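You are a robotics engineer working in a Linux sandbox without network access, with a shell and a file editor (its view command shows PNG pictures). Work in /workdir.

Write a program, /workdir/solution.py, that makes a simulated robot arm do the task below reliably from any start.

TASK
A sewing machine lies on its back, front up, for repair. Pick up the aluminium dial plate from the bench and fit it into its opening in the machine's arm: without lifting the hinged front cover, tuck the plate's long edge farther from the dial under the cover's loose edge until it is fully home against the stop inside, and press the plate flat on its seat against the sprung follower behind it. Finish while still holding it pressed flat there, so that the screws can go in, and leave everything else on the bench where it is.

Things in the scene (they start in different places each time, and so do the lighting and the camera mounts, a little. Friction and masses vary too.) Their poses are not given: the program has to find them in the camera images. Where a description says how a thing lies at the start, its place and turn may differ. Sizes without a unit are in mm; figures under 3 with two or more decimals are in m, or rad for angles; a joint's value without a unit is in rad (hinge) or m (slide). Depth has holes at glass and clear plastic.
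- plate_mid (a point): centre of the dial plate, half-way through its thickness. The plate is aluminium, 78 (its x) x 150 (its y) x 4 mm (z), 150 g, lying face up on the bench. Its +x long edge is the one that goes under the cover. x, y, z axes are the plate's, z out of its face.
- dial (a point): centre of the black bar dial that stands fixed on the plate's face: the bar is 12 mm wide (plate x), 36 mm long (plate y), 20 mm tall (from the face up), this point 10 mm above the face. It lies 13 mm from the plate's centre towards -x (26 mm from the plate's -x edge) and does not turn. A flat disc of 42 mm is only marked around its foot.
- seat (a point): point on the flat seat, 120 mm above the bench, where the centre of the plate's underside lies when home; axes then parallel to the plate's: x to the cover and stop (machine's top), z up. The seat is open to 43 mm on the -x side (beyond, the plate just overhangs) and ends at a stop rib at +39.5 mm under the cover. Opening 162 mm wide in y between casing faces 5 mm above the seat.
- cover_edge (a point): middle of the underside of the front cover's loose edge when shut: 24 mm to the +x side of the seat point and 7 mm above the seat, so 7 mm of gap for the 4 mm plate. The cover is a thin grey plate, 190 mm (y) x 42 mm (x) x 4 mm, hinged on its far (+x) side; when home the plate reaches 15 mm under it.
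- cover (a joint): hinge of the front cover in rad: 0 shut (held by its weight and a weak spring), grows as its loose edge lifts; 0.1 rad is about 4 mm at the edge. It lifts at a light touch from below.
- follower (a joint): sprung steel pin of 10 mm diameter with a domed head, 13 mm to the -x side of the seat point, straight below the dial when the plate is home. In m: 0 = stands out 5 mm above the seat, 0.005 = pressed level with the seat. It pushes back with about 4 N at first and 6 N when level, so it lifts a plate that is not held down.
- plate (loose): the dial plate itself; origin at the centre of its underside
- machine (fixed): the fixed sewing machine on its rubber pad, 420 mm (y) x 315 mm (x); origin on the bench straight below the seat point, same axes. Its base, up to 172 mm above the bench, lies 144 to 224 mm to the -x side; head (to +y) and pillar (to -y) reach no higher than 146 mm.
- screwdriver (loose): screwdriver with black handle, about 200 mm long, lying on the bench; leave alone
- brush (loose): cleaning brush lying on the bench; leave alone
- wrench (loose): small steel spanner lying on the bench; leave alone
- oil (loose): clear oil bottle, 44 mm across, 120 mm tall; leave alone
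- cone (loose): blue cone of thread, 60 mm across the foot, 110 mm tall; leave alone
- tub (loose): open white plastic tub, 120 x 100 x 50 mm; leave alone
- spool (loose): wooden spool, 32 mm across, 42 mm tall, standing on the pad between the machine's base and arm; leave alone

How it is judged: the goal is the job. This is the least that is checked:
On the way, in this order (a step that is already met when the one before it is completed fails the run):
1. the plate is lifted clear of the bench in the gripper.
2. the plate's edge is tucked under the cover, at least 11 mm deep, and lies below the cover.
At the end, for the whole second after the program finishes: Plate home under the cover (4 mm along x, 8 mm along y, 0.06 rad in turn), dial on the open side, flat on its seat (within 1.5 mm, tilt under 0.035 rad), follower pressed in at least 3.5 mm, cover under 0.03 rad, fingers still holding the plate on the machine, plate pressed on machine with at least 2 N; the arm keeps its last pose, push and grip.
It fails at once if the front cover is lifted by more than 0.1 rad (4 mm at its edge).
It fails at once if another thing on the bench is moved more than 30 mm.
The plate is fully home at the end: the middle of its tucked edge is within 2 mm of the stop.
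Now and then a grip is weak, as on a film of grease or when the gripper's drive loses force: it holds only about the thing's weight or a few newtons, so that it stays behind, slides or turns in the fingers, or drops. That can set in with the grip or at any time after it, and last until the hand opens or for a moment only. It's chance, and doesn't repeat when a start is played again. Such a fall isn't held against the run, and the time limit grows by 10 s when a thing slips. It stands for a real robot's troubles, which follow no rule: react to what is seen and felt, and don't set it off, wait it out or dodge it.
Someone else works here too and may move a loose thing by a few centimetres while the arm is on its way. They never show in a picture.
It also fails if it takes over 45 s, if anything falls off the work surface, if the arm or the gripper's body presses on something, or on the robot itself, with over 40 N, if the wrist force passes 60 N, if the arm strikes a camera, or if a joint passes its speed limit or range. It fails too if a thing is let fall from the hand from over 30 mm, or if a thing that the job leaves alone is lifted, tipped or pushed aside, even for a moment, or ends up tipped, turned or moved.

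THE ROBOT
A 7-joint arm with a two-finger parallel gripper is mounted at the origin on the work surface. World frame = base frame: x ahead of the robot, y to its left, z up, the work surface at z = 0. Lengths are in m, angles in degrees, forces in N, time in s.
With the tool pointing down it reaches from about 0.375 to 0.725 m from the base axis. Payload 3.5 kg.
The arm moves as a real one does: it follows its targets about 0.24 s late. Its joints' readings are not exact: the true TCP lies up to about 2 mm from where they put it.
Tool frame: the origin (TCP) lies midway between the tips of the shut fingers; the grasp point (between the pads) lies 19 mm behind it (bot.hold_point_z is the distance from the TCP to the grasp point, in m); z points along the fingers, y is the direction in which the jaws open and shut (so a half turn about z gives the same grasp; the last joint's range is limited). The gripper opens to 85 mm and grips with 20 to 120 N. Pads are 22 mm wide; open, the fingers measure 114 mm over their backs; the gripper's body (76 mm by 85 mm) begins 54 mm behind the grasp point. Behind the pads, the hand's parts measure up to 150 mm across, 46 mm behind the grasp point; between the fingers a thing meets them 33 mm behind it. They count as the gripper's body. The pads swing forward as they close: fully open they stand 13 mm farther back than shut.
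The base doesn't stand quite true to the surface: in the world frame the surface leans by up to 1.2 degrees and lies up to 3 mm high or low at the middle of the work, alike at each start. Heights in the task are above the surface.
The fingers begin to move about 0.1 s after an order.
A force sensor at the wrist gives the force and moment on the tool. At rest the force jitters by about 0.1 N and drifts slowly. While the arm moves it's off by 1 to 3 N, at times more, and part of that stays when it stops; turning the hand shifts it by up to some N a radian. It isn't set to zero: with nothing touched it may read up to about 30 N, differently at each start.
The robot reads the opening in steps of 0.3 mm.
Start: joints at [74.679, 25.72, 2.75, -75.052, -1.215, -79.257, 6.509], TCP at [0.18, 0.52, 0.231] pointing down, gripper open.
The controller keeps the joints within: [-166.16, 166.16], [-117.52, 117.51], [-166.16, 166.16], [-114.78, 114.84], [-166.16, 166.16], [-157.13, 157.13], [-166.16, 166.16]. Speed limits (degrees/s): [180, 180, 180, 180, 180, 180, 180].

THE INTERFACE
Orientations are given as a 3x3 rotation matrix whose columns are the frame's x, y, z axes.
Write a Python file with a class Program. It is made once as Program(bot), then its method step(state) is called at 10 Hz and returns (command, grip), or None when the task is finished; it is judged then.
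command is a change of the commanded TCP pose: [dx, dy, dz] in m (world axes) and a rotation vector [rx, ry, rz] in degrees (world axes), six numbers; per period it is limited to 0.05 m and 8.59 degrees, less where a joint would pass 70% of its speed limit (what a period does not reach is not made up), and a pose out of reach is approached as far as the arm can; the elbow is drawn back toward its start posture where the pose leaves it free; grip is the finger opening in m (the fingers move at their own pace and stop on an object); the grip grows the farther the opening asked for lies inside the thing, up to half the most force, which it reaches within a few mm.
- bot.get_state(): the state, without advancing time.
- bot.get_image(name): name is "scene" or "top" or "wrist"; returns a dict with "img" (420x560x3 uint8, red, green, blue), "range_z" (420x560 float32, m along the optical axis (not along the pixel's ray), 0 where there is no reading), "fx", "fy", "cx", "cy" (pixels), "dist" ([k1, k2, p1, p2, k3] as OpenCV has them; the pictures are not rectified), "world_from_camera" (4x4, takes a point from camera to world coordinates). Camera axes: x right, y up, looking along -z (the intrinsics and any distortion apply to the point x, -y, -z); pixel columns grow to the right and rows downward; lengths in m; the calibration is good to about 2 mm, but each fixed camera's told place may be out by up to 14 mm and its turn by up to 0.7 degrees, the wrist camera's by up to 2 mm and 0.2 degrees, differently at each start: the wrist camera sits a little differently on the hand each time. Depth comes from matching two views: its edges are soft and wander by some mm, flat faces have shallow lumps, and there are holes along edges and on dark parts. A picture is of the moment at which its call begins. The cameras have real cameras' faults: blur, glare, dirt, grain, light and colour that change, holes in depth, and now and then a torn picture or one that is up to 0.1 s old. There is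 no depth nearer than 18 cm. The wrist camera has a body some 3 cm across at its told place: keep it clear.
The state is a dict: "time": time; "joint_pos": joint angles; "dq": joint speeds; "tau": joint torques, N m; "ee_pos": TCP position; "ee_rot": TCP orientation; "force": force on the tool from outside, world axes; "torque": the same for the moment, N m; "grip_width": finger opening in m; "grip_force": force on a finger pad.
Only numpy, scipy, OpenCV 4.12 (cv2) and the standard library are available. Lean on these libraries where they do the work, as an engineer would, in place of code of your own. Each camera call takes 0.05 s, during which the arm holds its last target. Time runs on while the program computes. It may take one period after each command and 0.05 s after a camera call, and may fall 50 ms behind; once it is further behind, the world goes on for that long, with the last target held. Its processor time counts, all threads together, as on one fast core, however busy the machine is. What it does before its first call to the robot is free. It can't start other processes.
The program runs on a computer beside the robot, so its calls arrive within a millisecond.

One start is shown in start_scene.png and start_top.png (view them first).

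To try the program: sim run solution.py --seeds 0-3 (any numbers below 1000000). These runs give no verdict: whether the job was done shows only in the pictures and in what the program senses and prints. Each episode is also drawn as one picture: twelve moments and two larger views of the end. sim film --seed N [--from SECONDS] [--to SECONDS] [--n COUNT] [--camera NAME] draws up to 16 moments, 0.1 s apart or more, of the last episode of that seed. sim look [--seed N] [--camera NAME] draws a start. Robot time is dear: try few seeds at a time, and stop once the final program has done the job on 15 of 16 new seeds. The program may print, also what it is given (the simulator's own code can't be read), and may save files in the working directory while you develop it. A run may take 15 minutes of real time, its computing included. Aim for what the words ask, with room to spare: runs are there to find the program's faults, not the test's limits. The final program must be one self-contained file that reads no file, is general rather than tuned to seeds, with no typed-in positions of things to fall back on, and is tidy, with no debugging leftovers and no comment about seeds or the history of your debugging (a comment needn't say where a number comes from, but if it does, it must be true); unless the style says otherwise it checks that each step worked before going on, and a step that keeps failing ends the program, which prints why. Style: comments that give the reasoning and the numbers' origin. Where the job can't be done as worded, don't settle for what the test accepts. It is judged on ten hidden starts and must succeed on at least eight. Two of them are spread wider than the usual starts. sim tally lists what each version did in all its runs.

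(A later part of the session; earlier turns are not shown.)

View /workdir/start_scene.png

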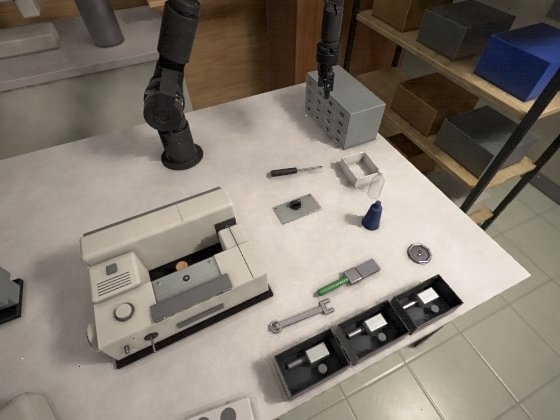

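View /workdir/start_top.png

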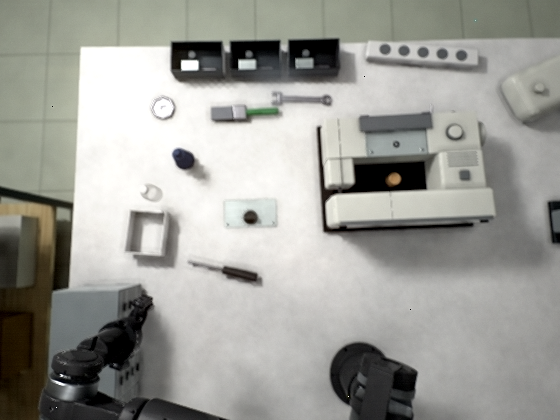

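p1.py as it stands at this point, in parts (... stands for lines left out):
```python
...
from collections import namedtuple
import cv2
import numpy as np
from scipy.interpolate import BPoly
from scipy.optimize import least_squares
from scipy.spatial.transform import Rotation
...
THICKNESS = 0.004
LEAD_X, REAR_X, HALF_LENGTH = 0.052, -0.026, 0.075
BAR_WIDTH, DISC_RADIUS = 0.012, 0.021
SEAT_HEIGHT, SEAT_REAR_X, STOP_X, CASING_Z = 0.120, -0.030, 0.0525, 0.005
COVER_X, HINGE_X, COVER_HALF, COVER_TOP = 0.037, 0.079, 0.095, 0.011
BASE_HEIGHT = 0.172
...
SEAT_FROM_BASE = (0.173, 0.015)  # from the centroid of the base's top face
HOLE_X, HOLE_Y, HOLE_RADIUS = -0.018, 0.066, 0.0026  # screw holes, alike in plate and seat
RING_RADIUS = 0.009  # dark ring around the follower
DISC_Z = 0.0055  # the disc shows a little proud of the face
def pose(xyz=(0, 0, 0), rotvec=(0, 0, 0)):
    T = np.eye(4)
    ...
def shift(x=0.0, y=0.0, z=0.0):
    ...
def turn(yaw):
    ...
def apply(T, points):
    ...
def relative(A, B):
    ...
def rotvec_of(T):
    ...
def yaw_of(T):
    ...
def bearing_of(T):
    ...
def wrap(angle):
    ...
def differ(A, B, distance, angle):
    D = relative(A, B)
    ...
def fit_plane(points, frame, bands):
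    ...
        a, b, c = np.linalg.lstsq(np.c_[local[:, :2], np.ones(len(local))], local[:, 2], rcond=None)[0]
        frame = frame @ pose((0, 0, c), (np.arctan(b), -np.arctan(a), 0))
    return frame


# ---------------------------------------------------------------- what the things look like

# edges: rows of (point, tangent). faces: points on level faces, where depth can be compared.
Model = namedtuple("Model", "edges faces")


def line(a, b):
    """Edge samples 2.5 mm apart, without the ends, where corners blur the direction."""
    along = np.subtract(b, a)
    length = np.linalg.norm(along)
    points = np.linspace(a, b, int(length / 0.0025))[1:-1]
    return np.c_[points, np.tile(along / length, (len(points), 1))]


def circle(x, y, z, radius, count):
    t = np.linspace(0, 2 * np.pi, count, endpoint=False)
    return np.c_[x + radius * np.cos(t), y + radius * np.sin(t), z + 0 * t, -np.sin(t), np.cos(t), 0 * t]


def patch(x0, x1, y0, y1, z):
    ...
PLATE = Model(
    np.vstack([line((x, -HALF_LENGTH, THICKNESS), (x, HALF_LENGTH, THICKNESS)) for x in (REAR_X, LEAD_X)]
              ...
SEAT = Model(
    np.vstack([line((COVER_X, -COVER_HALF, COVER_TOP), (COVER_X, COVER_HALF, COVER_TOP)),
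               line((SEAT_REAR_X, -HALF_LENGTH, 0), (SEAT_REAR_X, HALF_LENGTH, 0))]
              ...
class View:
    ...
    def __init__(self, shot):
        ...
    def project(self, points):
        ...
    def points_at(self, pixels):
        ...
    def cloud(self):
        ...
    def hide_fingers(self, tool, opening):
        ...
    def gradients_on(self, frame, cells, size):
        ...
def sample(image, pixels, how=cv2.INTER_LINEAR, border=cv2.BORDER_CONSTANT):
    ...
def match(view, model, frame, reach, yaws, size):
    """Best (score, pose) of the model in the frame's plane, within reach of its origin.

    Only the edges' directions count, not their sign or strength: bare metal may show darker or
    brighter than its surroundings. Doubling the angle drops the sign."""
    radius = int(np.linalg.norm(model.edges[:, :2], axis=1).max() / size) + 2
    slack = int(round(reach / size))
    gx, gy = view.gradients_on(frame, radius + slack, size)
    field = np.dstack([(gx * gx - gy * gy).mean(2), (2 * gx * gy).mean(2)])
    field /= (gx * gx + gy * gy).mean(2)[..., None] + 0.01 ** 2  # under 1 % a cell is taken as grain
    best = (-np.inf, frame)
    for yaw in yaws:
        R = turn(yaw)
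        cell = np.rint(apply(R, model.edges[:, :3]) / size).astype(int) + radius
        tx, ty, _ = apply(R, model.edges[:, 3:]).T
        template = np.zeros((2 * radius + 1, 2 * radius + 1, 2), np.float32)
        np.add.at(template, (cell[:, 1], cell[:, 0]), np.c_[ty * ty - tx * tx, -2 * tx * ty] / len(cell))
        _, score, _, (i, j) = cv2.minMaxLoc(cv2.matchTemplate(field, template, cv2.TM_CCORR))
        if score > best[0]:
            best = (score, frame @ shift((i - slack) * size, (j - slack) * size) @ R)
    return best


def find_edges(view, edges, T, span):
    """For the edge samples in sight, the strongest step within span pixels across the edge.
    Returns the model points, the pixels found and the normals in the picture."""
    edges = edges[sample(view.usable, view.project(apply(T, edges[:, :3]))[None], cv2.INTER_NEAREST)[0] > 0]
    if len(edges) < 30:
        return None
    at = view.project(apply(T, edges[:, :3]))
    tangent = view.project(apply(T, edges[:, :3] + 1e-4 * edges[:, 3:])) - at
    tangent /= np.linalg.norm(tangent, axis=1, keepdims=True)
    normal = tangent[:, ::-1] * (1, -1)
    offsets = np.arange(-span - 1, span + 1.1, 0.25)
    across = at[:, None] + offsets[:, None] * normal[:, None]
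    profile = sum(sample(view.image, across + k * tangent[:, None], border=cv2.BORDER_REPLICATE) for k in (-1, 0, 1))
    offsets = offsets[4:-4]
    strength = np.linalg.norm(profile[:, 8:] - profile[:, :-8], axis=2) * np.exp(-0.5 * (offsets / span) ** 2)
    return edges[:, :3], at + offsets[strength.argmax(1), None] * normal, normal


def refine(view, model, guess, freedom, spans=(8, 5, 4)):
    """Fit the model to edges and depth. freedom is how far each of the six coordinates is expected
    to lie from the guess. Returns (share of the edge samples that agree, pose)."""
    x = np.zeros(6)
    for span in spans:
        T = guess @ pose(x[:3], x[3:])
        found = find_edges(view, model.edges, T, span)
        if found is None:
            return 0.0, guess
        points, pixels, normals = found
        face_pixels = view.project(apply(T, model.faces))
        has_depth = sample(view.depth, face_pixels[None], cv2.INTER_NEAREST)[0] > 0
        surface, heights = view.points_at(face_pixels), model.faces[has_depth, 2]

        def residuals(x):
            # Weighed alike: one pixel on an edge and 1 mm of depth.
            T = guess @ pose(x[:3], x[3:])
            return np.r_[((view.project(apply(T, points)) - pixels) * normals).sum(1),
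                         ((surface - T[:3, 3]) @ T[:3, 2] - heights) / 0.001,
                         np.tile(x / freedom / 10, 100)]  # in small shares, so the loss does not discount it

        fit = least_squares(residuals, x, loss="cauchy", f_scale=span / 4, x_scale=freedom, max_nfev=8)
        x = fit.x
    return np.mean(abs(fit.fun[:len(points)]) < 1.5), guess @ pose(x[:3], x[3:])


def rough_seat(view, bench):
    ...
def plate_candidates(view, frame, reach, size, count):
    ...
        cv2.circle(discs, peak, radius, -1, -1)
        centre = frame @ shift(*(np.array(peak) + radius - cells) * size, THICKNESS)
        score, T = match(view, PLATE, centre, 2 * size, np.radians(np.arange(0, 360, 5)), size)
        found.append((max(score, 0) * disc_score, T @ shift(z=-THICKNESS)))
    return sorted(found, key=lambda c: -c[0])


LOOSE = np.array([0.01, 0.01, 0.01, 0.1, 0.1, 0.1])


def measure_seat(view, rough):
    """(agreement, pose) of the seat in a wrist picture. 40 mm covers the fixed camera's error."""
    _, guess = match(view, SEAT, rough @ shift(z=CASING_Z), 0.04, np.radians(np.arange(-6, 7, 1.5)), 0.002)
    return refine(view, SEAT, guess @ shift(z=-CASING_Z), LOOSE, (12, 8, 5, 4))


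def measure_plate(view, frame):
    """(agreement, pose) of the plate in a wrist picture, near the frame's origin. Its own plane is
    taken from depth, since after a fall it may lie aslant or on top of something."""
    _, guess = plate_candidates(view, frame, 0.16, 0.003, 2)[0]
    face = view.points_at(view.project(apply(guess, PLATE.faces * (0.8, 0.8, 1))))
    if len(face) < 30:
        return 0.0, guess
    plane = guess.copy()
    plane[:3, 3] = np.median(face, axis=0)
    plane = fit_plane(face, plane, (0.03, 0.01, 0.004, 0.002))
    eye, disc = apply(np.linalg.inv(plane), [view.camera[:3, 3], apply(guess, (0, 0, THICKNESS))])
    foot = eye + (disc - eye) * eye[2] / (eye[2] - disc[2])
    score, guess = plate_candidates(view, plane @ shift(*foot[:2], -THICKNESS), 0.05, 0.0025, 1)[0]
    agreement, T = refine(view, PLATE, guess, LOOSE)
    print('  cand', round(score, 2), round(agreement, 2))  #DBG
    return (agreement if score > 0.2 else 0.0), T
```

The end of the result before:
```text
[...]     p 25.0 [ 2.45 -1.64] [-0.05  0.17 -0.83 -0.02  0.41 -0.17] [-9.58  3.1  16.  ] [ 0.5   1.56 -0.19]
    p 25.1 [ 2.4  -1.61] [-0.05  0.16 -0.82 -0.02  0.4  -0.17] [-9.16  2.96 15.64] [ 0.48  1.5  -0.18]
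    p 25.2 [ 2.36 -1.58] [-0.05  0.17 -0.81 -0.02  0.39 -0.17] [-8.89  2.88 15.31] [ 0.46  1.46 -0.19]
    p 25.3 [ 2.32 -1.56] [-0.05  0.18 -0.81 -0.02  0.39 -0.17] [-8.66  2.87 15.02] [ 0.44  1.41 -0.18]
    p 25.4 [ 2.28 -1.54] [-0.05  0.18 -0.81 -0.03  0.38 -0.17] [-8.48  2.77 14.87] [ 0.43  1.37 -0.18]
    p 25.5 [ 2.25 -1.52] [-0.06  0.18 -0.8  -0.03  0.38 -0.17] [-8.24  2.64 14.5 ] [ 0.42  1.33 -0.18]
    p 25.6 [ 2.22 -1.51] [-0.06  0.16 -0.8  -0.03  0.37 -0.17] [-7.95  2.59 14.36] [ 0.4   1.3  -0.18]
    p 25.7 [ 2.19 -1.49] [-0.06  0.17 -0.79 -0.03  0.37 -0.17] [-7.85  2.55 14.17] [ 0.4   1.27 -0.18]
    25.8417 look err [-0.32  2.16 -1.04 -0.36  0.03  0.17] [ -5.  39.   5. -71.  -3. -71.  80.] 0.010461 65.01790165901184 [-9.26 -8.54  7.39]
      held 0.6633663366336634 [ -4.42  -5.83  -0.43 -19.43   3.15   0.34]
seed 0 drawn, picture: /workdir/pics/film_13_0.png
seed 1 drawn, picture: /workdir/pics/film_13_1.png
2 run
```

```bash
cd /workdir; cat > v.py <<'E'
from p1 import *
import pickle,glob
rows=[]
for f in sorted(glob.glob('d/r_*')):
    S=pickle.load(open(f,'rb'))[0]
    im=[S[i][0]['img'][...,::-1] for i in(1,2,3,5,8,9)]
    rows+=[np.hstack(im[:3]),np.hstack(im[3:])]
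cv2.imwrite('pics/a.png',np.vstack(rows))
E
python3 v.py
```

View /workdir/pics/a.png

View /workdir/pics/film_13_0.png

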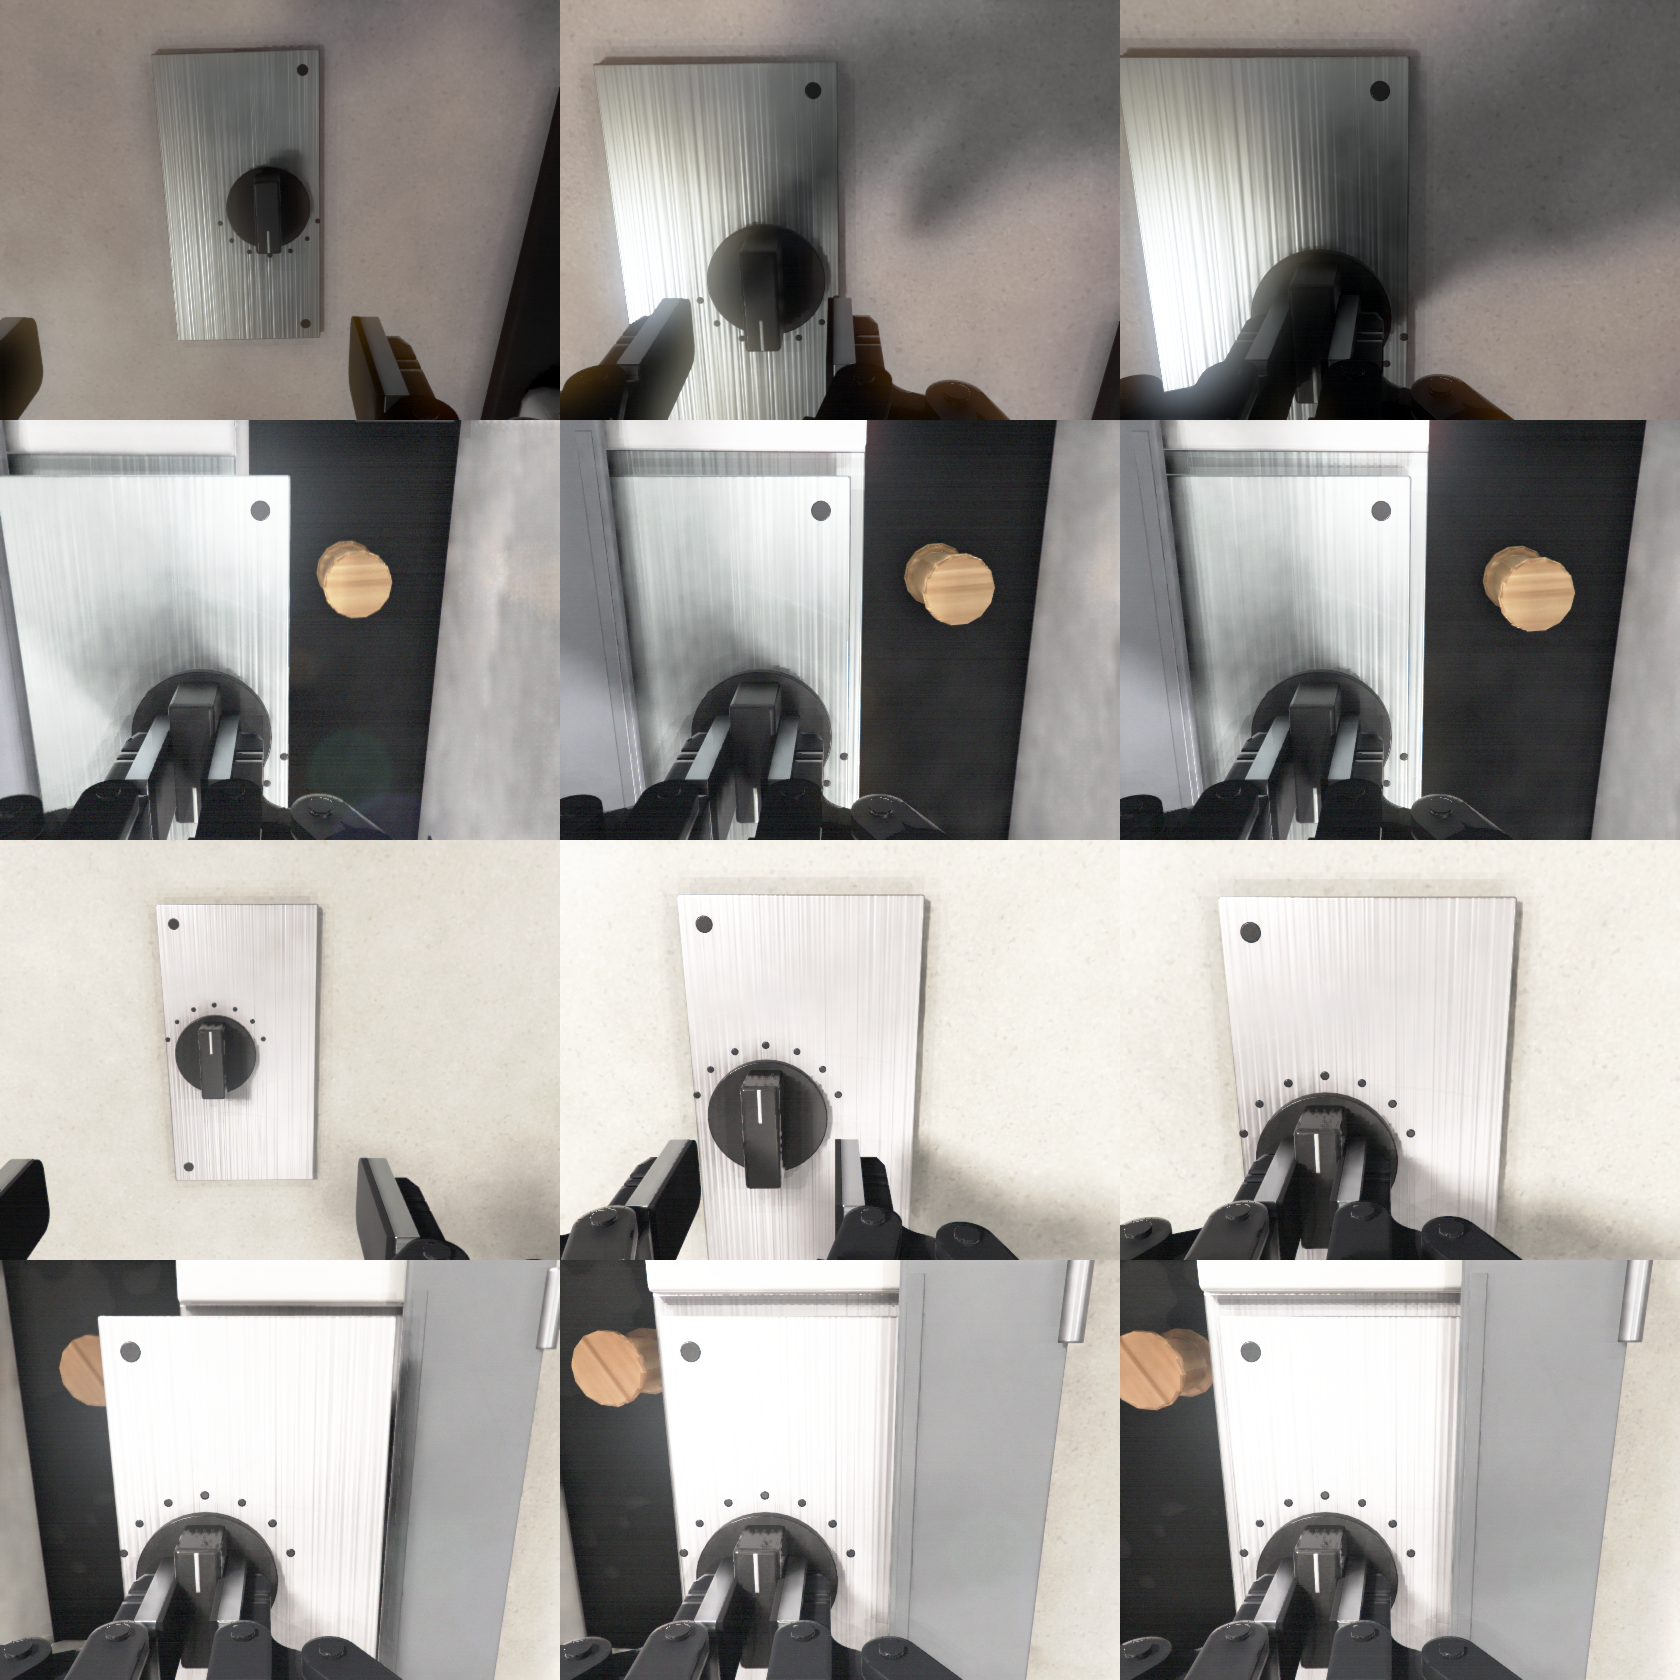

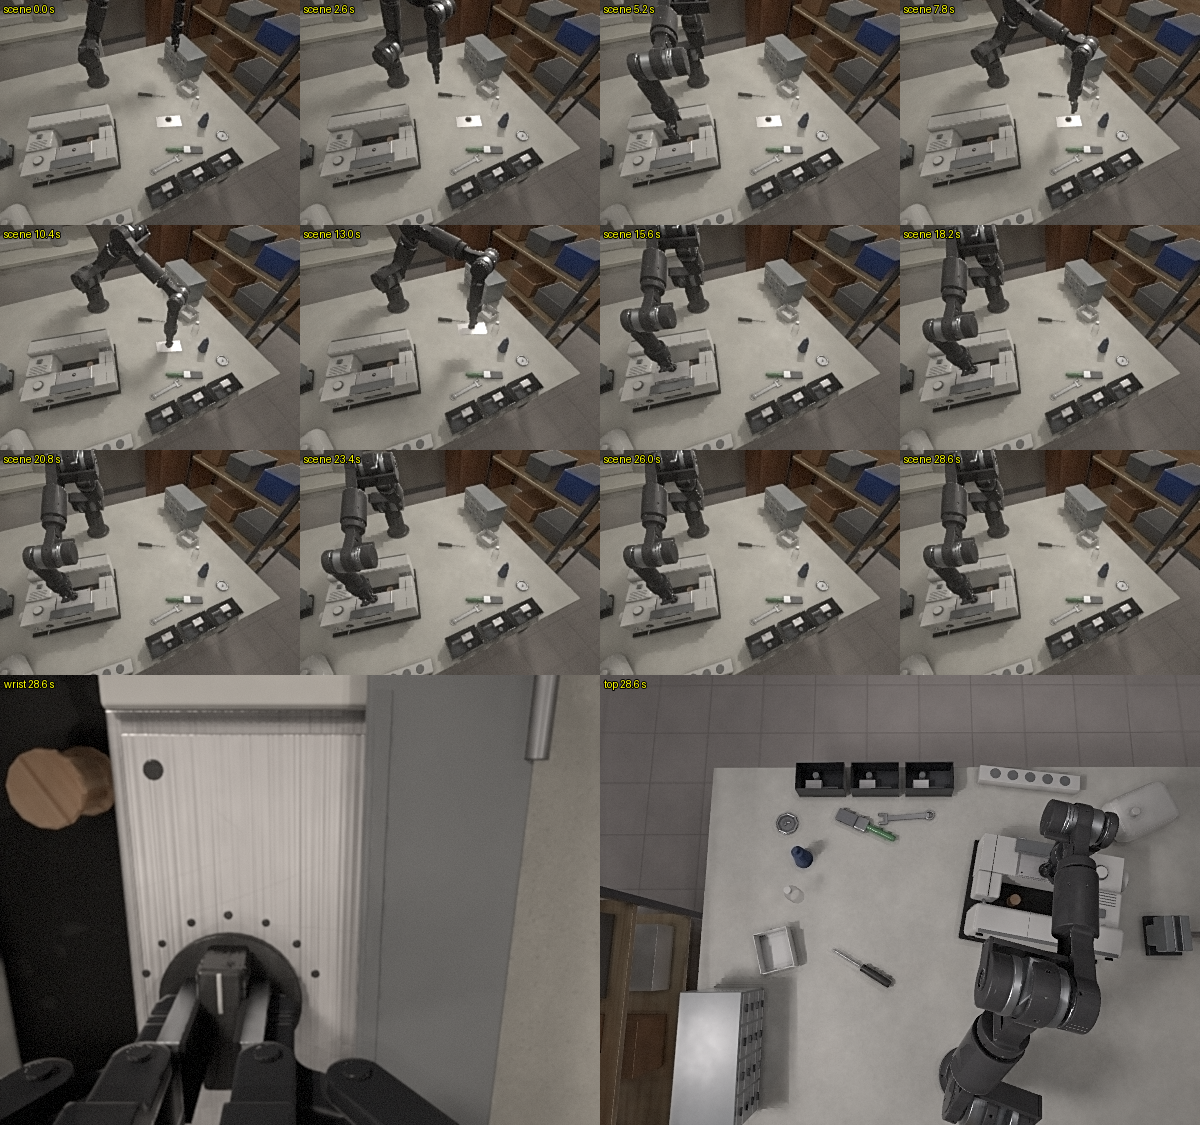

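```bash
cd /workdir; python3 - <<'E'
s=open('p1.py').read()
def r(a,b):
    global s
    assert a in s,a
    s=s.replace(a,b)
r('# edges: rows of (point, tangent). faces','# edges: rows of (point, tangent, 1 on a circle or 0 on a line).\n# faces')
r('(len(points), 1))]','(len(points), 1)), np.zeros(len(points))]')
r('z + 0 * t, -np.sin(t), np.cos(t), 0 * t]','np.full(count, z),\n                 -np.sin(t), np.cos(t), np.zeros(count), np.ones(count)]')
r('edges[:, 3:]','edges[:, 3:6]')
r('Returns the model points,','Returns those samples,')
r('return edges[:, :3], at +','return edges, at +')
r('points, pixels, normals = found','edges, pixels, normals = found')
r('view.project(apply(T, points)) - pixels','view.project(apply(T, edges[:, :3])) - pixels')
r('''Returns (share of the edge samples that agree, pose)."""''','''Returns (agreement, pose). Agreement is the share of the edge samples that
    fit, of the lines or of the circles, whichever is less: lines alone also fit when slid along."""''')
r('''    return np.mean(abs(fit.fun[:len(points)]) < 1.5), guess @ pose(x[:3], x[3:])''','''    fits = abs(fit.fun[:len(edges)]) < 2
    agreement = min(fits[kind].sum() / max(kind.sum(), 10) for kind in (edges[:, 6] == 0, edges[:, 6] == 1))
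    return agreement, guess @ pose(x[:3], x[3:])''')
r("    print('  cand', round(score, 2), round(agreement, 2))  #DBG\n","")
r('''LOOSE = np.array([0.01, 0.01, 0.01, 0.1, 0.1, 0.1])


''','')
r('''seeing

''','''seeing

# How far a fit may stray from its guess in x, y, z and about them.
LOOSE = np.array([0.01, 0.01, 0.01, 0.1, 0.1, 0.1])
ON_PLANE = np.array([0.01, 0.01, 1e-5, 1e-4, 1e-4, 0.1])
BETWEEN_PADS = np.array([0.0002, 0.01, 0.01, 0.1, 0.002, 0.002])
GOOD_FIT = 0.45  # least agreement taken as a sighting; shadows and glare hide some edges

''')
open('p1.py','w').write(s)
E
cat > p2.py <<'E'


# ---------------------------------------------------------------- acting

PERIOD = 0.1
# Openings: out of the camera's way; 9 mm beside the bar and still clear of the cover; gripping.
WIDE, AJAR, SHUT = 0.085, 0.030, 0.0
WEAK_GRIP = 30.0  # N; a sound grip on the bar reads about 64
LOOK_HEIGHT = 0.12  # the whole plate or cover is in the wrist picture, beyond depth's 18 cm
CARRY_Z = BASE_HEIGHT + 0.028  # the plate clears the machine's base, the tallest thing on the way
TRAVEL_Z = 0.25  # the same for the empty hand, whose path cuts corners
LAND_X = -0.022  # set down this far short of home, the edge is 7 mm from the cover
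TUCK_TILT = np.radians(4)  # edge down: 4 mm + 15 mm * tan(4 deg) = 5 mm of the gap's 7
# Forces in N. The follower takes up to 6 and the sensor may be a few out; the rest is on the seat.
TOUCH_FORCE, TUCK_FORCE, PRESS_FORCE, STOP_FORCE = 8.0, 10.0, 15.0, 5.0
SENSOR_LEVER = 0.19  # from the plate up to the wrist sensor: measured moment over side force
X, Y, Z, ROLL, PITCH, YAW = range(6)


class Setback(Exception):
    """A step did not work; the job is taken up again from whatever is then seen and felt."""


def grasp(side):
    """The tool in the plate's frame: fingertips on the face, camera over the +y or the -y end.
    Resting on the face, the tips hold the plate down however weak the grip."""
    return shift(z=THICKNESS) @ turn(side * np.pi / 2) @ pose(rotvec=(np.pi, 0, 0))


def raised(T, z):
    return shift(z=z - T[2, 3]) @ T


def twist_of(tool):
    """Roughly the last joint's angle: the tool's turn relative to the arm's bearing."""
    return wrap(yaw_of(tool) - bearing_of(tool))


def levelled(T, surface):
    """The pose turned the shortest way to lie parallel to the surface."""
    result = pose(rotvec=np.cross(T[:3, 2], surface[:3, 2])) @ T
    result[:3, 3] = T[:3, 3]
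    return result


def ease(t):
    """Smooth start and stop; the top speed is 1.5 times the mean."""
    return t * t * (3 - 2 * t)


class Program:
    """The job is written as generators that yield one (command, grip) per period."""

    def __init__(self, bot):
        self.bot = bot
        self.state = None
        self.target = None  # the commanded tool pose, summed up from the commands
        self.opening = WIDE
        self.bench = self.seat = None
        self.plate = None  # where the plate was last seen lying; None when that is unknown
        self.side = self.seat_side = None  # side of the grasp, and that from which the seat was measured
        self.held = self.first_held = None  # the plate in the tool's frame, now and when gripped
        self.aim = np.zeros(6)  # commanded pose of the plate's leading edge, relative to home
        self.zero = None  # force and moment with nothing touched
        self.script = self.run()

    def step(self, state):
        self.state = state
        return next(self.script, None)

    def run(self):
        self.target = self.tool
        for _ in range(5):
            try:
                if self.held is None or not self.holding():
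                    yield from self.fetch()
                yield from self.land()
                stop = yield from self.tuck()
                yield from self.press(stop)
                print("Done: the plate is home and held flat.")
                return
            except Setback as why:
                print(f"{self.state['time']:.1f} s: {why}")
        print("Giving up after five setbacks; the last is named above.")

    # ------------------------------------------------------------ sensing

    @property
    def tool(self):
        T = shift(*self.state["ee_pos"])
        T[:3, :3] = self.state["ee_rot"]
        return T

    def holding(self):
        return self.opening == SHUT and abs(self.state["grip_width"] - BAR_WIDTH) < 0.006

    def check_holding(self):
        if not self.holding():
            self.held = self.plate = None
            raise Setback("the plate is not in the fingers")

    def grip_is_weak(self):
        return self.state["grip_force"] < WEAK_GRIP

    def look(self):
        self.state = self.bot.get_state()
        view = View(self.bot.get_image("wrist"))
        view.hide_fingers(self.tool, self.state["grip_width"])
        return view

    def sight(self, measure):
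        """The pose that measure finds in a wrist picture, or None. One picture may be torn."""
        for _ in range(3):
            agreement, T = measure(self.look())
            if agreement > GOOD_FIT:
                return T
        return None

    def has_slipped(self):
        """Whether the plate has moved in the fingers, by more than the fit's scatter of about
        1 mm and 1 degree can explain. If so, its new place is noted."""
        def measure(view):
            # A slipping plate sinks, by up to the bar's height.
            return max((refine(view, PLATE, self.tool @ self.held @ shift(z=-sunk), BETWEEN_PADS, (14, 8, 4))
                        for sunk in (0, 0.01)), key=lambda fit: fit[0])

        seen = self.sight(measure)
        if seen is None:
            return True
        if differ(self.tool @ self.held, seen, 0.003, np.radians(3)):
            self.held = relative(self.tool, seen)
        return self.held is not self.first_held

    def edge(self):
        """Measured pose of the plate's leading edge, in the terms of self.aim."""
        T = relative(self.seat @ shift(LEAD_X), self.tool @ self.held @ shift(LEAD_X))
        return np.r_[T[:3, 3], rotvec_of(T)]

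    def load(self):
        """Force and moment of the machine on the plate, in the seat's axes."""
        return (np.array([self.state["force"], self.state["torque"]]) - self.zero) @ self.seat[:3, :3]

    # ------------------------------------------------------------ moving

    def command(self, target):
        rotation = np.degrees(rotvec_of(target @ np.linalg.inv(self.target)))
        change = np.r_[target[:3, 3] - self.target[:3, 3], rotation]
        self.target = target
        return change, self.opening

    def wait(self, seconds):
        for _ in range(round(seconds / PERIOD)):
            yield self.command(self.target)

    def settle(self):
        """Come to rest in the air and zero the force sensor. The arm then stands at its true
        target, which corrects any part of a command that the controller did not take."""
        yield from self.wait(0.3)
        readings = []
        for _ in range(3):
            yield from self.wait(PERIOD)
            readings.append([self.state["force"], self.state["torque"]])
        self.zero = np.mean(readings, axis=0)
        self.target = self.tool

    def move(self, goal, via=(), speed=0.42, bump=20.0):
        """Go along a Bezier curve drawn towards the via poses, turning the way that keeps the last
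        joint in range. Stops if the plate is lost or the force changes by more than bump."""
        start, start_force = self.target, self.state["force"]
        curve = BPoly(np.array([T[:3, 3] for T in (start, *via, goal)])[:, None], [0, 1])
        twist = twist_of(goal) - twist_of(start)
        yaw = twist + wrap(bearing_of(goal) - bearing_of(start))
        lean = rotvec_of(turn(-yaw) @ goal @ np.linalg.inv(start))
        pace = 50 * np.linalg.norm(np.diff(curve(ease(np.linspace(0, 1, 51))), axis=0), axis=1).max()
        # Within a command's 1.5 rad/s, a joint's 2.2 rad/s, and about 1.5 m/s^2.
        duration = max(pace / speed, 1.5 * np.linalg.norm([yaw, *lean]) / 1.4, 1.5 * abs(twist) / 1.9,
                       2 * np.sqrt(pace), 2 * PERIOD)
        for u in ease(np.linspace(0, 1, int(np.ceil(duration / PERIOD)) + 1)[1:]):
            T = turn(u * yaw) @ pose(rotvec=u * lean) @ start
            T[:3, 3] = curve(u)
            yield self.command(T)
            if self.held is not None:
                self.check_holding()
            # Turning the hand shifts the reading by some N a radian.
            if np.linalg.norm(self.state["force"] - start_force) > bump + 5 * abs(u * yaw):
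                yield self.command(shift(z=0.003) @ self.tool)
                yield from self.wait(0.4)
                raise Setback("the hand met something on its way")

    def go_and_look(self, thing, measure):
        goal = levelled(thing, self.bench) @ shift(z=LOOK_HEIGHT) @ grasp(self.side)
        goal[:2, 3] *= min(1, 0.68 / np.linalg.norm(goal[:2, 3]))  # the reach shrinks with height
        far = np.linalg.norm((goal - self.target)[:2, 3]) > 0.05
        yield from self.move(goal, [raised(self.target, TRAVEL_Z), raised(goal, TRAVEL_Z)] if far else [])
        yield from self.wait(0.5)
        return self.sight(lambda view: measure(view, levelled(thing, self.bench)))

    # ------------------------------------------------------------ fetching the plate

    def fetch(self):
        """From an empty hand to holding the plate above the machine's arm."""
        yield from self.let_go()
        if self.seat is None or self.plate is None:
            if self.side is not None:
                yield from self.move(raised(self.target, TRAVEL_Z))
                yield from self.wait(0.3)
            self.survey()
        self.choose_side()
        if self.seat_side is None:
            # Measured with the hand turned as it will be in the end, the camera's own offset is the
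            # same in the seat's pose and in the held plate's, and drops out.
            self.seat = yield from self.go_and_look(self.seat, measure_seat)
            if self.seat is None:
                raise Setback("the seat does not show in the wrist picture")
            self.seat_side = self.side
        self.plate = yield from self.go_and_look(self.plate, self.measure_plate_and_bench)
        if self.plate is None:
            raise Setback("the plate does not show in the wrist picture")
        self.choose_side()
        yield from self.pick()
        yield from self.lift()

    def let_go(self):
        self.held = None
        if self.opening != WIDE:
            self.opening = AJAR
            yield from self.wait(0.4)
            if self.target[2, 3] < BASE_HEIGHT:
                yield from self.move(self.target @ shift(z=-0.04), bump=np.inf)
            self.opening = WIDE

    def survey(self):
        """Rough poses of bench, seat and plate. Once the hand has been at work the plate may also
        lie on the machine, or be hidden from the fixed cameras by the arm."""
        views = [View(self.bot.get_image(name)) for name in ("top", "scene")]
        # Each camera is given its own bench plane, which takes out its error in height and lean.
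        benches = [fit_plane(view.cloud(), np.eye(4), (0.04, 0.015, 0.008, 0.004)) for view in views]
        for view, bench in zip(views, benches):
            if self.seat is None:
                self.bench, self.seat = np.eye(4), rough_seat(view, bench)
        if self.seat is None:
            raise Setback("the machine does not show in the fixed cameras")
        if self.seat_side is None:
            self.seat = raised(levelled(self.seat, self.bench), SEAT_HEIGHT)
        # The square searched takes in what the arm can reach on its side of the bench.
        searches = [(view, bench @ shift(0.5), 0.7) for view, bench in zip(views, benches)]
        heights = [0]
        if self.first_held is not None:
            searches.append((self.look(), self.bench @ shift(*self.tool[:2, 3]), 0.3))
            heights.append(SEAT_HEIGHT + CASING_Z)
        found = []
        for view, frame, reach in searches:
            for height in heights:
                score, T = plate_candidates(view, frame @ shift(z=height), reach, 0.003, 3)[0]
                found.append((score, raised(T, height)))
        score, plate = max(found, key=lambda candidate: candidate[0])
        if score < 0.25:
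            raise Setback("the plate does not show face up in any camera")
        self.plate = plate

    def measure_plate_and_bench(self, view, rough):
        """The wide bench gives the lean more exactly than the small plate or seat do."""
        agreement, plate = measure_plate(view, rough)
        if agreement > GOOD_FIT and plate[2, 3] < 0.015:
            self.bench = fit_plane(view.cloud(), self.bench, (0.02, 0.008, 0.003, 0.002, 0.0015))
            self.seat = levelled(self.seat, self.bench)
            if plate[:3, 2] @ self.bench[:3, 2] > np.cos(np.radians(1.5)):
                plate = levelled(plate, self.bench)
        return agreement, plate

    def choose_side(self):
        """Of the two grasps a half turn apart, the one that needs less turning on the way to the seat,
        provided that it keeps the last joint in range and the camera off the machine's base."""
        def cost(side):
            tool = self.plate @ grasp(side)
            x, y, z = apply(relative(self.seat, tool), CAMERA_ON_TOOL)
            near_base = -0.24 < x < -0.10 and abs(y + SEAT_FROM_BASE[1]) < 0.225 and z < 0.08
            return (abs(twist_of(tool) - twist_of(self.seat @ grasp(side))) + 1.5 * (side != self.seat_side)
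                    + 10 * near_base + 20 * (abs(twist_of(tool)) > np.radians(148)))

        self.side = min((1, -1), key=cost)

    def pick(self):
        if self.plate[2, 2] < np.cos(np.radians(40)):
            raise Setback("the plate lies too steeply to be gripped")
        grip = grasp(self.side)
        self.opening = AJAR
        yield from self.move(self.plate @ shift(z=0.032) @ grip)  # tips 12 mm above the bar
        yield from self.settle()
        # A last look, since someone may have moved the plate meanwhile.
        seen = self.sight(lambda view: refine(view, PLATE, self.plate, ON_PLANE, (16, 8, 4)))
        if seen is None or differ(self.plate, seen, 0.005, np.radians(5)):
            raise Setback("the plate has been moved")
        self.plate = seen
        yield from self.move(self.plate @ shift(z=0.004) @ grip, speed=0.05, bump=8.0)
        for height in np.arange(0.003, -0.008, -0.0007):
            yield self.command(self.plate @ shift(z=height) @ grip)
            if (self.state["force"] - self.zero[0]) @ self.plate[:3, 2] > 3:
                break
        height = relative(self.plate, self.tool)[2, 3] - THICKNESS
        if height > 0.008:
            raise Setback("the fingers came down on something above the plate's face")
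        self.opening = SHUT
        yield self.command(self.plate @ shift(z=height + 0.0005) @ grip)  # the pads swing forward
        yield from self.wait(0.4)
        self.check_holding()
        # Shutting centres the bar and turns it square to the pads.
        seen = self.sight(lambda view: refine(view, PLATE, self.plate, ON_PLANE, (16, 8, 4)))
        if seen is None or self.grip_is_weak():
            raise Setback("the grip is weak or off the dial's middle")
        self.plate = seen
        self.held = self.first_held = relative(self.tool, seen)

    def lift(self):
        """Lift, checking the grip just above the bench and again before leaving the spot, and carry."""
        start = self.target
        if start[2, 3] > SEAT_HEIGHT - 0.02:
            return  # it lies on the machine already
        for z in (start[2, 3] + 0.02, CARRY_Z):
            yield from self.move(raised(start, z), bump=35.0)  # the tips' own push goes as it lifts
            yield from self.wait(0.2)
            if self.has_slipped() or self.grip_is_weak():
                yield from self.put_back(start)
                raise Setback("the plate slipped in the fingers and was put back")
        # Come in along the machine's arm, so that a plate that drops does not fall on the spool.
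        end = np.sign(relative(self.seat, start)[1, 3])
        via = [raised(self.seat @ shift(y=end * y), CARRY_Z) for y in (0.28, 0.1)]
        yield from self.move(self.hover(), via)

    def put_back(self, start):
        """Lower the plate onto the spot it came from, the last part by feel: it may hang 20 mm low."""
        yield from self.move(shift(z=0.022) @ start)
        yield from self.settle()
        while self.load()[0, Z] < 4 and self.target[2, 3] > start[2, 3]:
            yield self.command(shift(z=-0.0015) @ self.target)
        yield self.command(self.tool)

    # ------------------------------------------------------------ fitting the plate

    def aimed_tool(self):
        edge = self.seat @ shift(LEAD_X) @ pose(self.aim[:3], self.aim[3:])
        return edge @ shift(-LEAD_X) @ np.linalg.inv(self.held)

    def hover(self):
        """Above the landing place, high enough for a plate that has sunk in the fingers."""
        return self.seat @ shift(LAND_X, 0, 0.03) @ np.linalg.inv(self.held)

    def draw_back(self):
        """If the plate is down on the machine, bring it out from under the cover, then up."""
        plate = relative(self.seat, self.tool @ self.held)
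        if plate[2, 3] > 0.02:
            return
        corners = apply(plate, [(x, y, 0) for x in (REAR_X, LEAD_X) for y in (-HALF_LENGTH, HALF_LENGTH)])
        in_opening = corners[(abs(corners[:, 1]) < COVER_HALF) & (abs(corners[:, 2]) < 0.008)]
        back = max(in_opening[:, 0] - COVER_X + 0.005, default=0)
        if back > 0:
            yield from self.move(shift(*-back * self.seat[:3, 0]) @ self.tool, speed=0.04, bump=np.inf)
            yield from self.wait(0.3)
        height = self.seat[2, 3] + 0.04 if plate[2, 3] > -0.02 else CARRY_Z
        yield from self.move(raised(self.target, height), bump=35.0)

    def land(self):
        """Set the plate's leading edge down on the seat, short of the cover, along its whole length."""
        if differ(self.target, self.hover(), 0.001, 0.01):
            yield from self.draw_back()
            yield from self.move(self.hover(), [raised(self.hover(), self.target[2, 3])])
        yield from self.wait(0.3)
        slipped = self.has_slipped()
        self.aim = np.array([LAND_X, 0, 0.007, 0, TUCK_TILT, 0])  # just clear of the follower
        yield from self.move(self.aimed_tool())
        yield from self.settle()
        yield from self.touch_down()
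        yield from self.level_edge()
        if slipped:
            yield from self.regrip()
        edge = self.edge()
        # With one end on the casing, the edge's middle lies 2.5 mm high and it slopes by 1.9 degrees.
        if edge[Z] > 0.0018 and abs(edge[ROLL]) > np.radians(1.2):
            self.seat = self.seat @ shift(y=-0.003 * np.sign(edge[ROLL]))
            raise Setback("the plate came down with one end on the casing")
        if edge[Z] > 0.004:
            raise Setback("the plate came down on something above the seat")

    def touch_down(self):
        """Down through the follower's spring until the seat is felt. A plate that has sunk in a weak
        grip slides back first, so the fingertips decide when the seat has been missed."""
        while self.load()[0, Z] < TOUCH_FORCE:
            if relative(self.seat, self.target)[2, 3] < -0.005:
                raise Setback("no seat was felt under the plate")
            self.aim[Z] -= 0.0007
            yield self.command(self.aimed_tool())
        self.aim[Z] = self.edge()[Z] - 0.001  # the arm gives about 1 mm under 10 N

    def level_edge(self):
        """Roll until the edge bears evenly. One corner alone gives 75 mm * 5 N = 0.4 N m or more."""
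        even = 0
        for _ in range(30):
            force, moment = self.load()
            uneven = moment[X] - SENSOR_LEVER * force[Y]
            even = even + 1 if abs(uneven) < 0.25 and force[Z] > TUCK_FORCE else 0
            if even == 3:
                return
            if abs(uneven) > 0.2:
                self.aim[ROLL] += 0.003 * np.sign(uneven)
                self.aim[Z] -= 0.003 * HALF_LENGTH * (force[Z] < PRESS_FORCE)  # keep the corner down
            yield from self.bear(PRESS_FORCE, TUCK_TILT)
        raise Setback("the plate's edge does not bear evenly on the seat")

    def bear(self, force, tilt):
        """One period of pressing down with the force while pitching towards the tilt.
        At 10 N/mm the gain takes out 15 % of the error a period, which the arm's lag allows."""
        self.check_holding()
        self.aim[Z] += 1.5e-5 * (self.load()[0, Z] - force)
        self.aim[PITCH] += np.clip(tilt - self.aim[PITCH], -0.009, 0.009)
        yield self.command(self.aimed_tool())

    def regrip(self):
        """Renew the grip while the plate lies flat on the seat, held down by the fingertips."""
        print(f"{self.state['time']:.1f} s: the grip has given way; gripping anew on the seat")
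        while self.aim[PITCH] > 0:
            yield from self.bear(TUCK_FORCE, 0)
        self.opening = AJAR
        yield from self.wait(0.4)
        self.held = self.first_held
        self.aim[Z], self.aim[ROLL] = min(self.edge()[Z], 0.004), 0
        yield from self.move(self.aimed_tool(), speed=0.03)
        yield from self.touch_down()
        self.opening = SHUT
        yield from self.wait(0.5)
        self.check_holding()
        if self.grip_is_weak():
            raise Setback("the grip stays weak")

    def tuck(self):
        """Slide the edge along the seat under the cover until it meets the stop; returns where."""
        before = self.edge()[X]
        while self.aim[X] < 0.012:
            if self.grip_is_weak():
                yield from self.regrip()
            x, resistance = self.edge()[X], -self.load()[0, X]
            # The cover's edge would be met 15 mm sooner, so within 4 mm it can only be the stop.
            if x > STOP_X - LEAD_X - 0.004 and resistance > 7 and x - before < 0.0002:
                return x
            if resistance > 13:
                raise Setback(f"the plate's edge is caught {-1000 * x:.0f} mm short of home")
            before = x
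            self.aim[X] += 0.0014 if self.aim[X] < -0.002 else 0.0006
            yield from self.bear(TUCK_FORCE, TUCK_TILT)
        raise Setback("no stop was felt")

    def press(self, stop):
        """Swing the plate down about its tucked edge and keep it pressed on the seat and the stop."""
        tilt, steady = 0.0, 0
        for period in range(50):
            if self.grip_is_weak():
                self.aim[X] = stop  # an open hand cannot push
                yield from self.regrip()
            force, edge = self.load()[0], self.edge()
            home = edge[X] > stop - 0.0007 and -force[X] > STOP_FORCE / 2
            flat = abs(edge[PITCH]) < np.radians(0.25) and edge[Z] < 0.003
            steady = steady + 1 if home and flat and abs(force[Z] - PRESS_FORCE) < 3 else 0
            if steady == 5:
                return
            self.aim[X] += 5e-5 * (STOP_FORCE + force[X])  # 15 % a period at about 3 N/mm
            if period > 10:
                tilt -= 0.2 * edge[PITCH]  # after the swing, take out what the load bends the arm
            yield from self.bear(PRESS_FORCE, tilt)
        raise Setback("the plate does not stay flat against the stop")
E
sed -i 's/^RING_RADIUS = .*/&/; s/^DISC_Z = .*/&\nCAMERA_ON_TOOL = (0.075, 0.022, -0.143)  # from the wrist camera'"'"'s told pose/' p1.py
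cat > dbg.py <<'E'

import pickle,os
np.set_printoptions(precision=2,suppress=True,linewidth=170)
def sh(T): return np.r_[T[:3,3]*1000,np.degrees(rotvec_of(T))]
Base=Program
class Program(Base):
    def __init__(s,bot):
        super().__init__(bot);s.log=[];s.shots=[];s.weak=False;s.phase='';s.t0=0;s.q=[]
    def step(s,st):
        r=super().step(st);s.log.append((s.phase,st))
        w=s.held is not None and s.opening==SHUT and st['grip_force']<50
        if w!=s.weak: print('   GRIP',round(st['time'],1),s.phase,round(st['grip_force'],1),st['grip_width'],st['ee_pos']*1000)
        s.weak=w
        if r is None:
            im=s.bot.get_image('wrist');name='%d_%d'%(s.log[0][1]['force'][0]*10,st['time']*100)
            print('   q',np.array(s.q),'maxj',np.abs([l[1]['joint_pos'] for l in s.log]).max(0).round(),name)
            pickle.dump((s.shots,s.log,im,s.seat,s.held),open('d/e_%s.pkl'%name,'wb'))
        return s.fault(r) if r is not None else r
    def fault(s,r): return r
    def look(s):
        v=super().look();s.shots.append((s.phase,(np.exp(v.image)-14.5).astype(np.uint8),v.depth.astype(np.float16),v.camera,s.state));return v
    def sight(s,m):
        def mm(v):
            q,T=m(v);s.q.append(q)
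            if s.held is not None:
                d=sh(relative(s.tool@s.first_held,T))
                if abs(d).max()>1.5: print('   inhand',round(q,2),d)
            return q,T
        return super().sight(mm)
def wrapm(n):
    def f(s,*a):
        s.phase=n;s.t0=s.state['time']
        r=yield from getattr(Base,n)(s,*a)
        if n=='pick': print('  ',n,round(s.state['time'],1),s.side,sh(grasp(s.side)@s.held),s.state['force']-s.zero[0])
        elif n in('level_edge','tuck','press','regrip'): print('  ',n,round(s.state['time'],1),s.edge()*([1000]*3+[57.3]*3),*s.load())
        return r
    setattr(Program,n,f)
for n in('fetch','pick','lift','land','level_edge','tuck','press','regrip'): wrapm(n)
E
cat p1.py p2.py > solution.py; cat solution.py dbg.py > t.py; sim run t.py --seeds 2-7
```

```text
seed 2: ran (23.92 s, 0.62 s of it while the program computed)
  peaks (forces smoothed over 0.04 s; joint_speed as a share of its limit): {'wrist_N': 28.77, 'joint_speed': 0.35}; upsets: ['plate was moved 19 mm at 6.8 s']
  printed:
       pick 11.6 1 [ 1.64 -0.07 -0.34  0.12  0.05 -0.19] [-3.23  0.1  22.5 ]
       inhand 1.0 [-0.33  0.01 -2.37  0.93  0.04  0.06]
       inhand 0.96 [-0.05  0.24 -1.95  1.06  0.02  0.17]
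       inhand 1.0 [-0.17  0.2  -1.95  0.65  0.01  0.16]
       level_edge 18.2 [-21.97  -0.19  -0.55  -0.05   3.98  -0.01] [-1.54  0.95 12.85] [ 0.17 -0.09  0.01]
       tuck 20.7 [-0.17 -0.31 -0.61 -0.12  4.5  -0.15] [-8.5   0.41 14.98] [ 0.13  1.3  -0.02]
       press 22.6 [ 0.16 -0.41 -0.19 -0.09  0.05 -0.16] [-4.25  1.26 17.78] [ 0.35  0.66 -0.01]
    Done: the plate is home and held flat.
       q [0.99 0.95 0.75 0.72 1.   0.96 1.  ] maxj [75. 48. 11. 89.  4. 87. 82.] -5_2256
seed 3: ran (24.72 s, 0.62 s of it while the program computed)
  peaks (forces smoothed over 0.04 s; joint_speed as a share of its limit): {'wrist_N': 27.49, 'joint_speed': 0.45}; upsets: ['plate was moved 25 mm at 2.5 s']
  printed:
       pick 12.0 1 [ 1.6  -0.2  -0.77  0.02  0.08  0.05] [-1.88  0.82 20.02]
       level_edge 18.9 [-22.05  -0.31  -0.4   -0.02   3.98  -0.06] [-1.2   0.87 13.07] [ 0.07 -0.12 -0.01]
       tuck 21.5 [ 0.3  -1.98 -0.32 -0.06  4.51 -0.16] [-8.7   0.43 15.01] [-0.    1.34  0.09]
       press 23.4 [ 0.65 -2.02 -0.05 -0.09  0.04 -0.12] [-4.14 -0.19 17.1 ] [-0.11  0.48  0.04]
    Done: the plate is home and held flat.
       q [1.   0.93 0.93 0.97 1.   0.99 1.  ] maxj [75. 48. 10. 88.  5. 89. 92.] 62_2336
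seed 4: ran (29.3 s, 0.6 s of it while the program computed)
  peaks (forces smoothed over 0.04 s; joint_speed as a share of its limit): {'wrist_N': 27.0, 'joint_speed': 0.34}
  printed:
       pick 13.3 -1 [-1.08 -0.24 -3.37 -0.04 -0.05  0.28] [ 0.3  -0.33  6.35]
       level_edge 23.9 [-22.58  -0.24  -0.32  -0.01   3.93   0.02] [-1.15  0.64 10.89] [ 0.1  -0.02 -0.01]
       tuck 26.4 [ 0.68 -0.38 -0.26 -0.03  4.16  0.04] [-8.24  0.62 12.96] [0.15 1.34 0.02]
       press 27.9 [ 1.14 -0.46 -0.31 -0.    0.02  0.04] [-3.15  0.38 14.95] [0.1  0.3  0.01]
    Done: the plate is home and held flat.
       q [0.68 0.96 0.94 0.9  0.84 0.84 1.  ] maxj [75. 44. 24. 89. 13. 88. 96.] -154_2795
seed 5: ran (38.51 s, 1.96 s of it while the program computed)
  peaks (forces smoothed over 0.04 s; joint_speed as a share of its limit): {'wrist_N': 28.68, 'joint_speed': 0.33}
  printed:
       pick 11.9 1 [ 1.43  0.35 -0.98  0.08  0.08 -0.37] [ 0.55 -0.06  5.17]
       inhand 0.89 [ 0.19 -0.03 -1.82  0.84 -0.01  0.1 ]
       inhand 0.61 [ 0.4  -0.13 -0.74 -2.59 -0.02 -0.1 ]
       GRIP 15.8 land 13.4 0.011729 [615.26 -74.07 154.79]
       GRIP 15.9 land 64.2 0.010144 [613.31 -79.2  151.62]
       inhand 1.0 [ 0.25 -0.19 -7.36 -0.27  0.01  0.28]
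       level_edge 19.8 [-22.55  -0.09  -1.82  -0.03   4.02  -0.03] [-0.8   0.92 10.49] [ 0.03 -0.05  0.02]
    19.8 s: the grip has given way; gripping anew on the seat
    21.1 s: the plate is not in the fingers
       pick 29.0 1 [ 1.23 -0.2  -1.68  0.2   0.26 -0.35] [-2.94  0.33 20.66]
       level_edge 32.9 [-21.87  -0.19  -0.88  -0.03   3.98   0.  ] [-1.5  -0.03 12.16] [ 0.21 -0.02  0.01]
       tuck 35.3 [-0.56 -0.6  -0.96 -0.07  4.51 -0.19] [-9.31  0.5  15.98] [ 0.33  1.49 -0.06]
       press 37.2 [-0.12 -0.77 -0.57 -0.03  0.04 -0.2 ] [-4.29  1.78 17.82] [ 0.48  0.68 -0.11]
    Done: the plate is home and held flat.
       q [0.77 0.96 0.94 0.81 0.89 0.61 1.   0.93 0.98 1.   1.  ] maxj [ 75.  45.  11. 109.   6.  90. 112.] 29_3715
seed 6: ran (40.22 s, 2.02 s of it while the program computed)
  peaks (forces smoothed over 0.04 s; joint_speed as a share of its limit): {'wrist_N': 37.67, 'joint_speed': 0.35}
  printed:
       pick 11.1 1 [ 1.81  0.45  0.63  0.13  0.07 -0.04] [ 0.54 -1.14  3.02]
       GRIP 11.6 lift 23.3 0.011412 [432.93 255.11  12.01]
       GRIP 11.7 lift 64.4 0.010144 [433.68 255.28  17.84]
       inhand 0.94 [-0.19 -0.18 -6.7  -0.39  0.02  0.07]
    14.1 s: the plate slipped in the fingers and was put back
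       inhand 0.98 [-0.17 -0.18 -6.38  0.58  0.02 -0.03]
       level_edge 21.1 [-22.86  -0.16  -2.33   0.     3.97   0.01] [-0.91  0.56 10.31] [ 0.06 -0.02 -0.01]
    21.1 s: the grip has given way; gripping anew on the seat
    22.4 s: the plate is not in the fingers
       pick 30.6 1 [ 1.24  0.21  0.32  0.05 -0.02 -0.22] [-8.79  0.62 25.25]
       level_edge 34.4 [-21.86  -0.11  -0.45  -0.02   3.99   0.05] [-0.84  0.41 12.51] [ 0.16 -0.07 -0.  ]
       tuck 36.9 [-0.19 -0.6  -0.59 -0.05  4.52 -0.19] [-8.8   0.83 15.98] [ 0.3   1.41 -0.14]
       press 38.9 [ 0.01 -0.71 -0.34 -0.05  0.01 -0.16] [-4.84  1.13 16.24] [ 0.35  0.55 -0.1 ]
    Done: the plate is home and held flat.
       q [0.93 0.99 0.94 1.   0.94 0.98 0.98 0.94 1.   0.93] maxj [ 75.  35.  16. 101.  10.  82. 136.] -68_3886
seed 7: ran (24.6 s, 0.6 s of it while the program computed)
  peaks (forces smoothed over 0.04 s; joint_speed as a share of its limit): {'wrist_N': 27.23, 'joint_speed': 0.32}
  printed:
       pick 11.6 1 [ 0.29  0.8  -0.67  0.12  0.06 -0.08] [ 0.83 -0.62  5.64]
       inhand 0.97 [ 0.07  0.12 -1.87  1.05  0.01  0.03]
       level_edge 19.4 [-22.6   -0.3   -1.22  -0.02   3.99   0.  ] [-1.43 -0.1  10.66] [ 0.06 -0.02 -0.  ]
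       tuck 21.6 [-0.61 -0.48 -1.21 -0.05  4.25 -0.1 ] [-7.95  0.14 13.19] [ 0.07  1.27 -0.14]
       press 23.2 [-0.31 -0.56 -1.    0.01  0.05 -0.12] [-3.27  0.36 16.36] [ 0.07  0.49 -0.16]
    Done: the plate is home and held flat.
       q [1.   0.96 0.93 0.81 0.97 0.84 1.  ] maxj [ 75.  48.  19.  86.  12.  87. 130.] 36_2325
seed 2 drawn, picture: /workdir/pics/film_19_2.png
seed 3 drawn, picture: /workdir/pics/film_19_3.png
seed 4 drawn, picture: /workdir/pics/film_19_4.png
seed 5 drawn, picture: /workdir/pics/film_19_5.png
seed 6 drawn, picture: /workdir/pics/film_19_6.png
seed 7 drawn, picture: /workdir/pics/film_19_7.png
6 run
```

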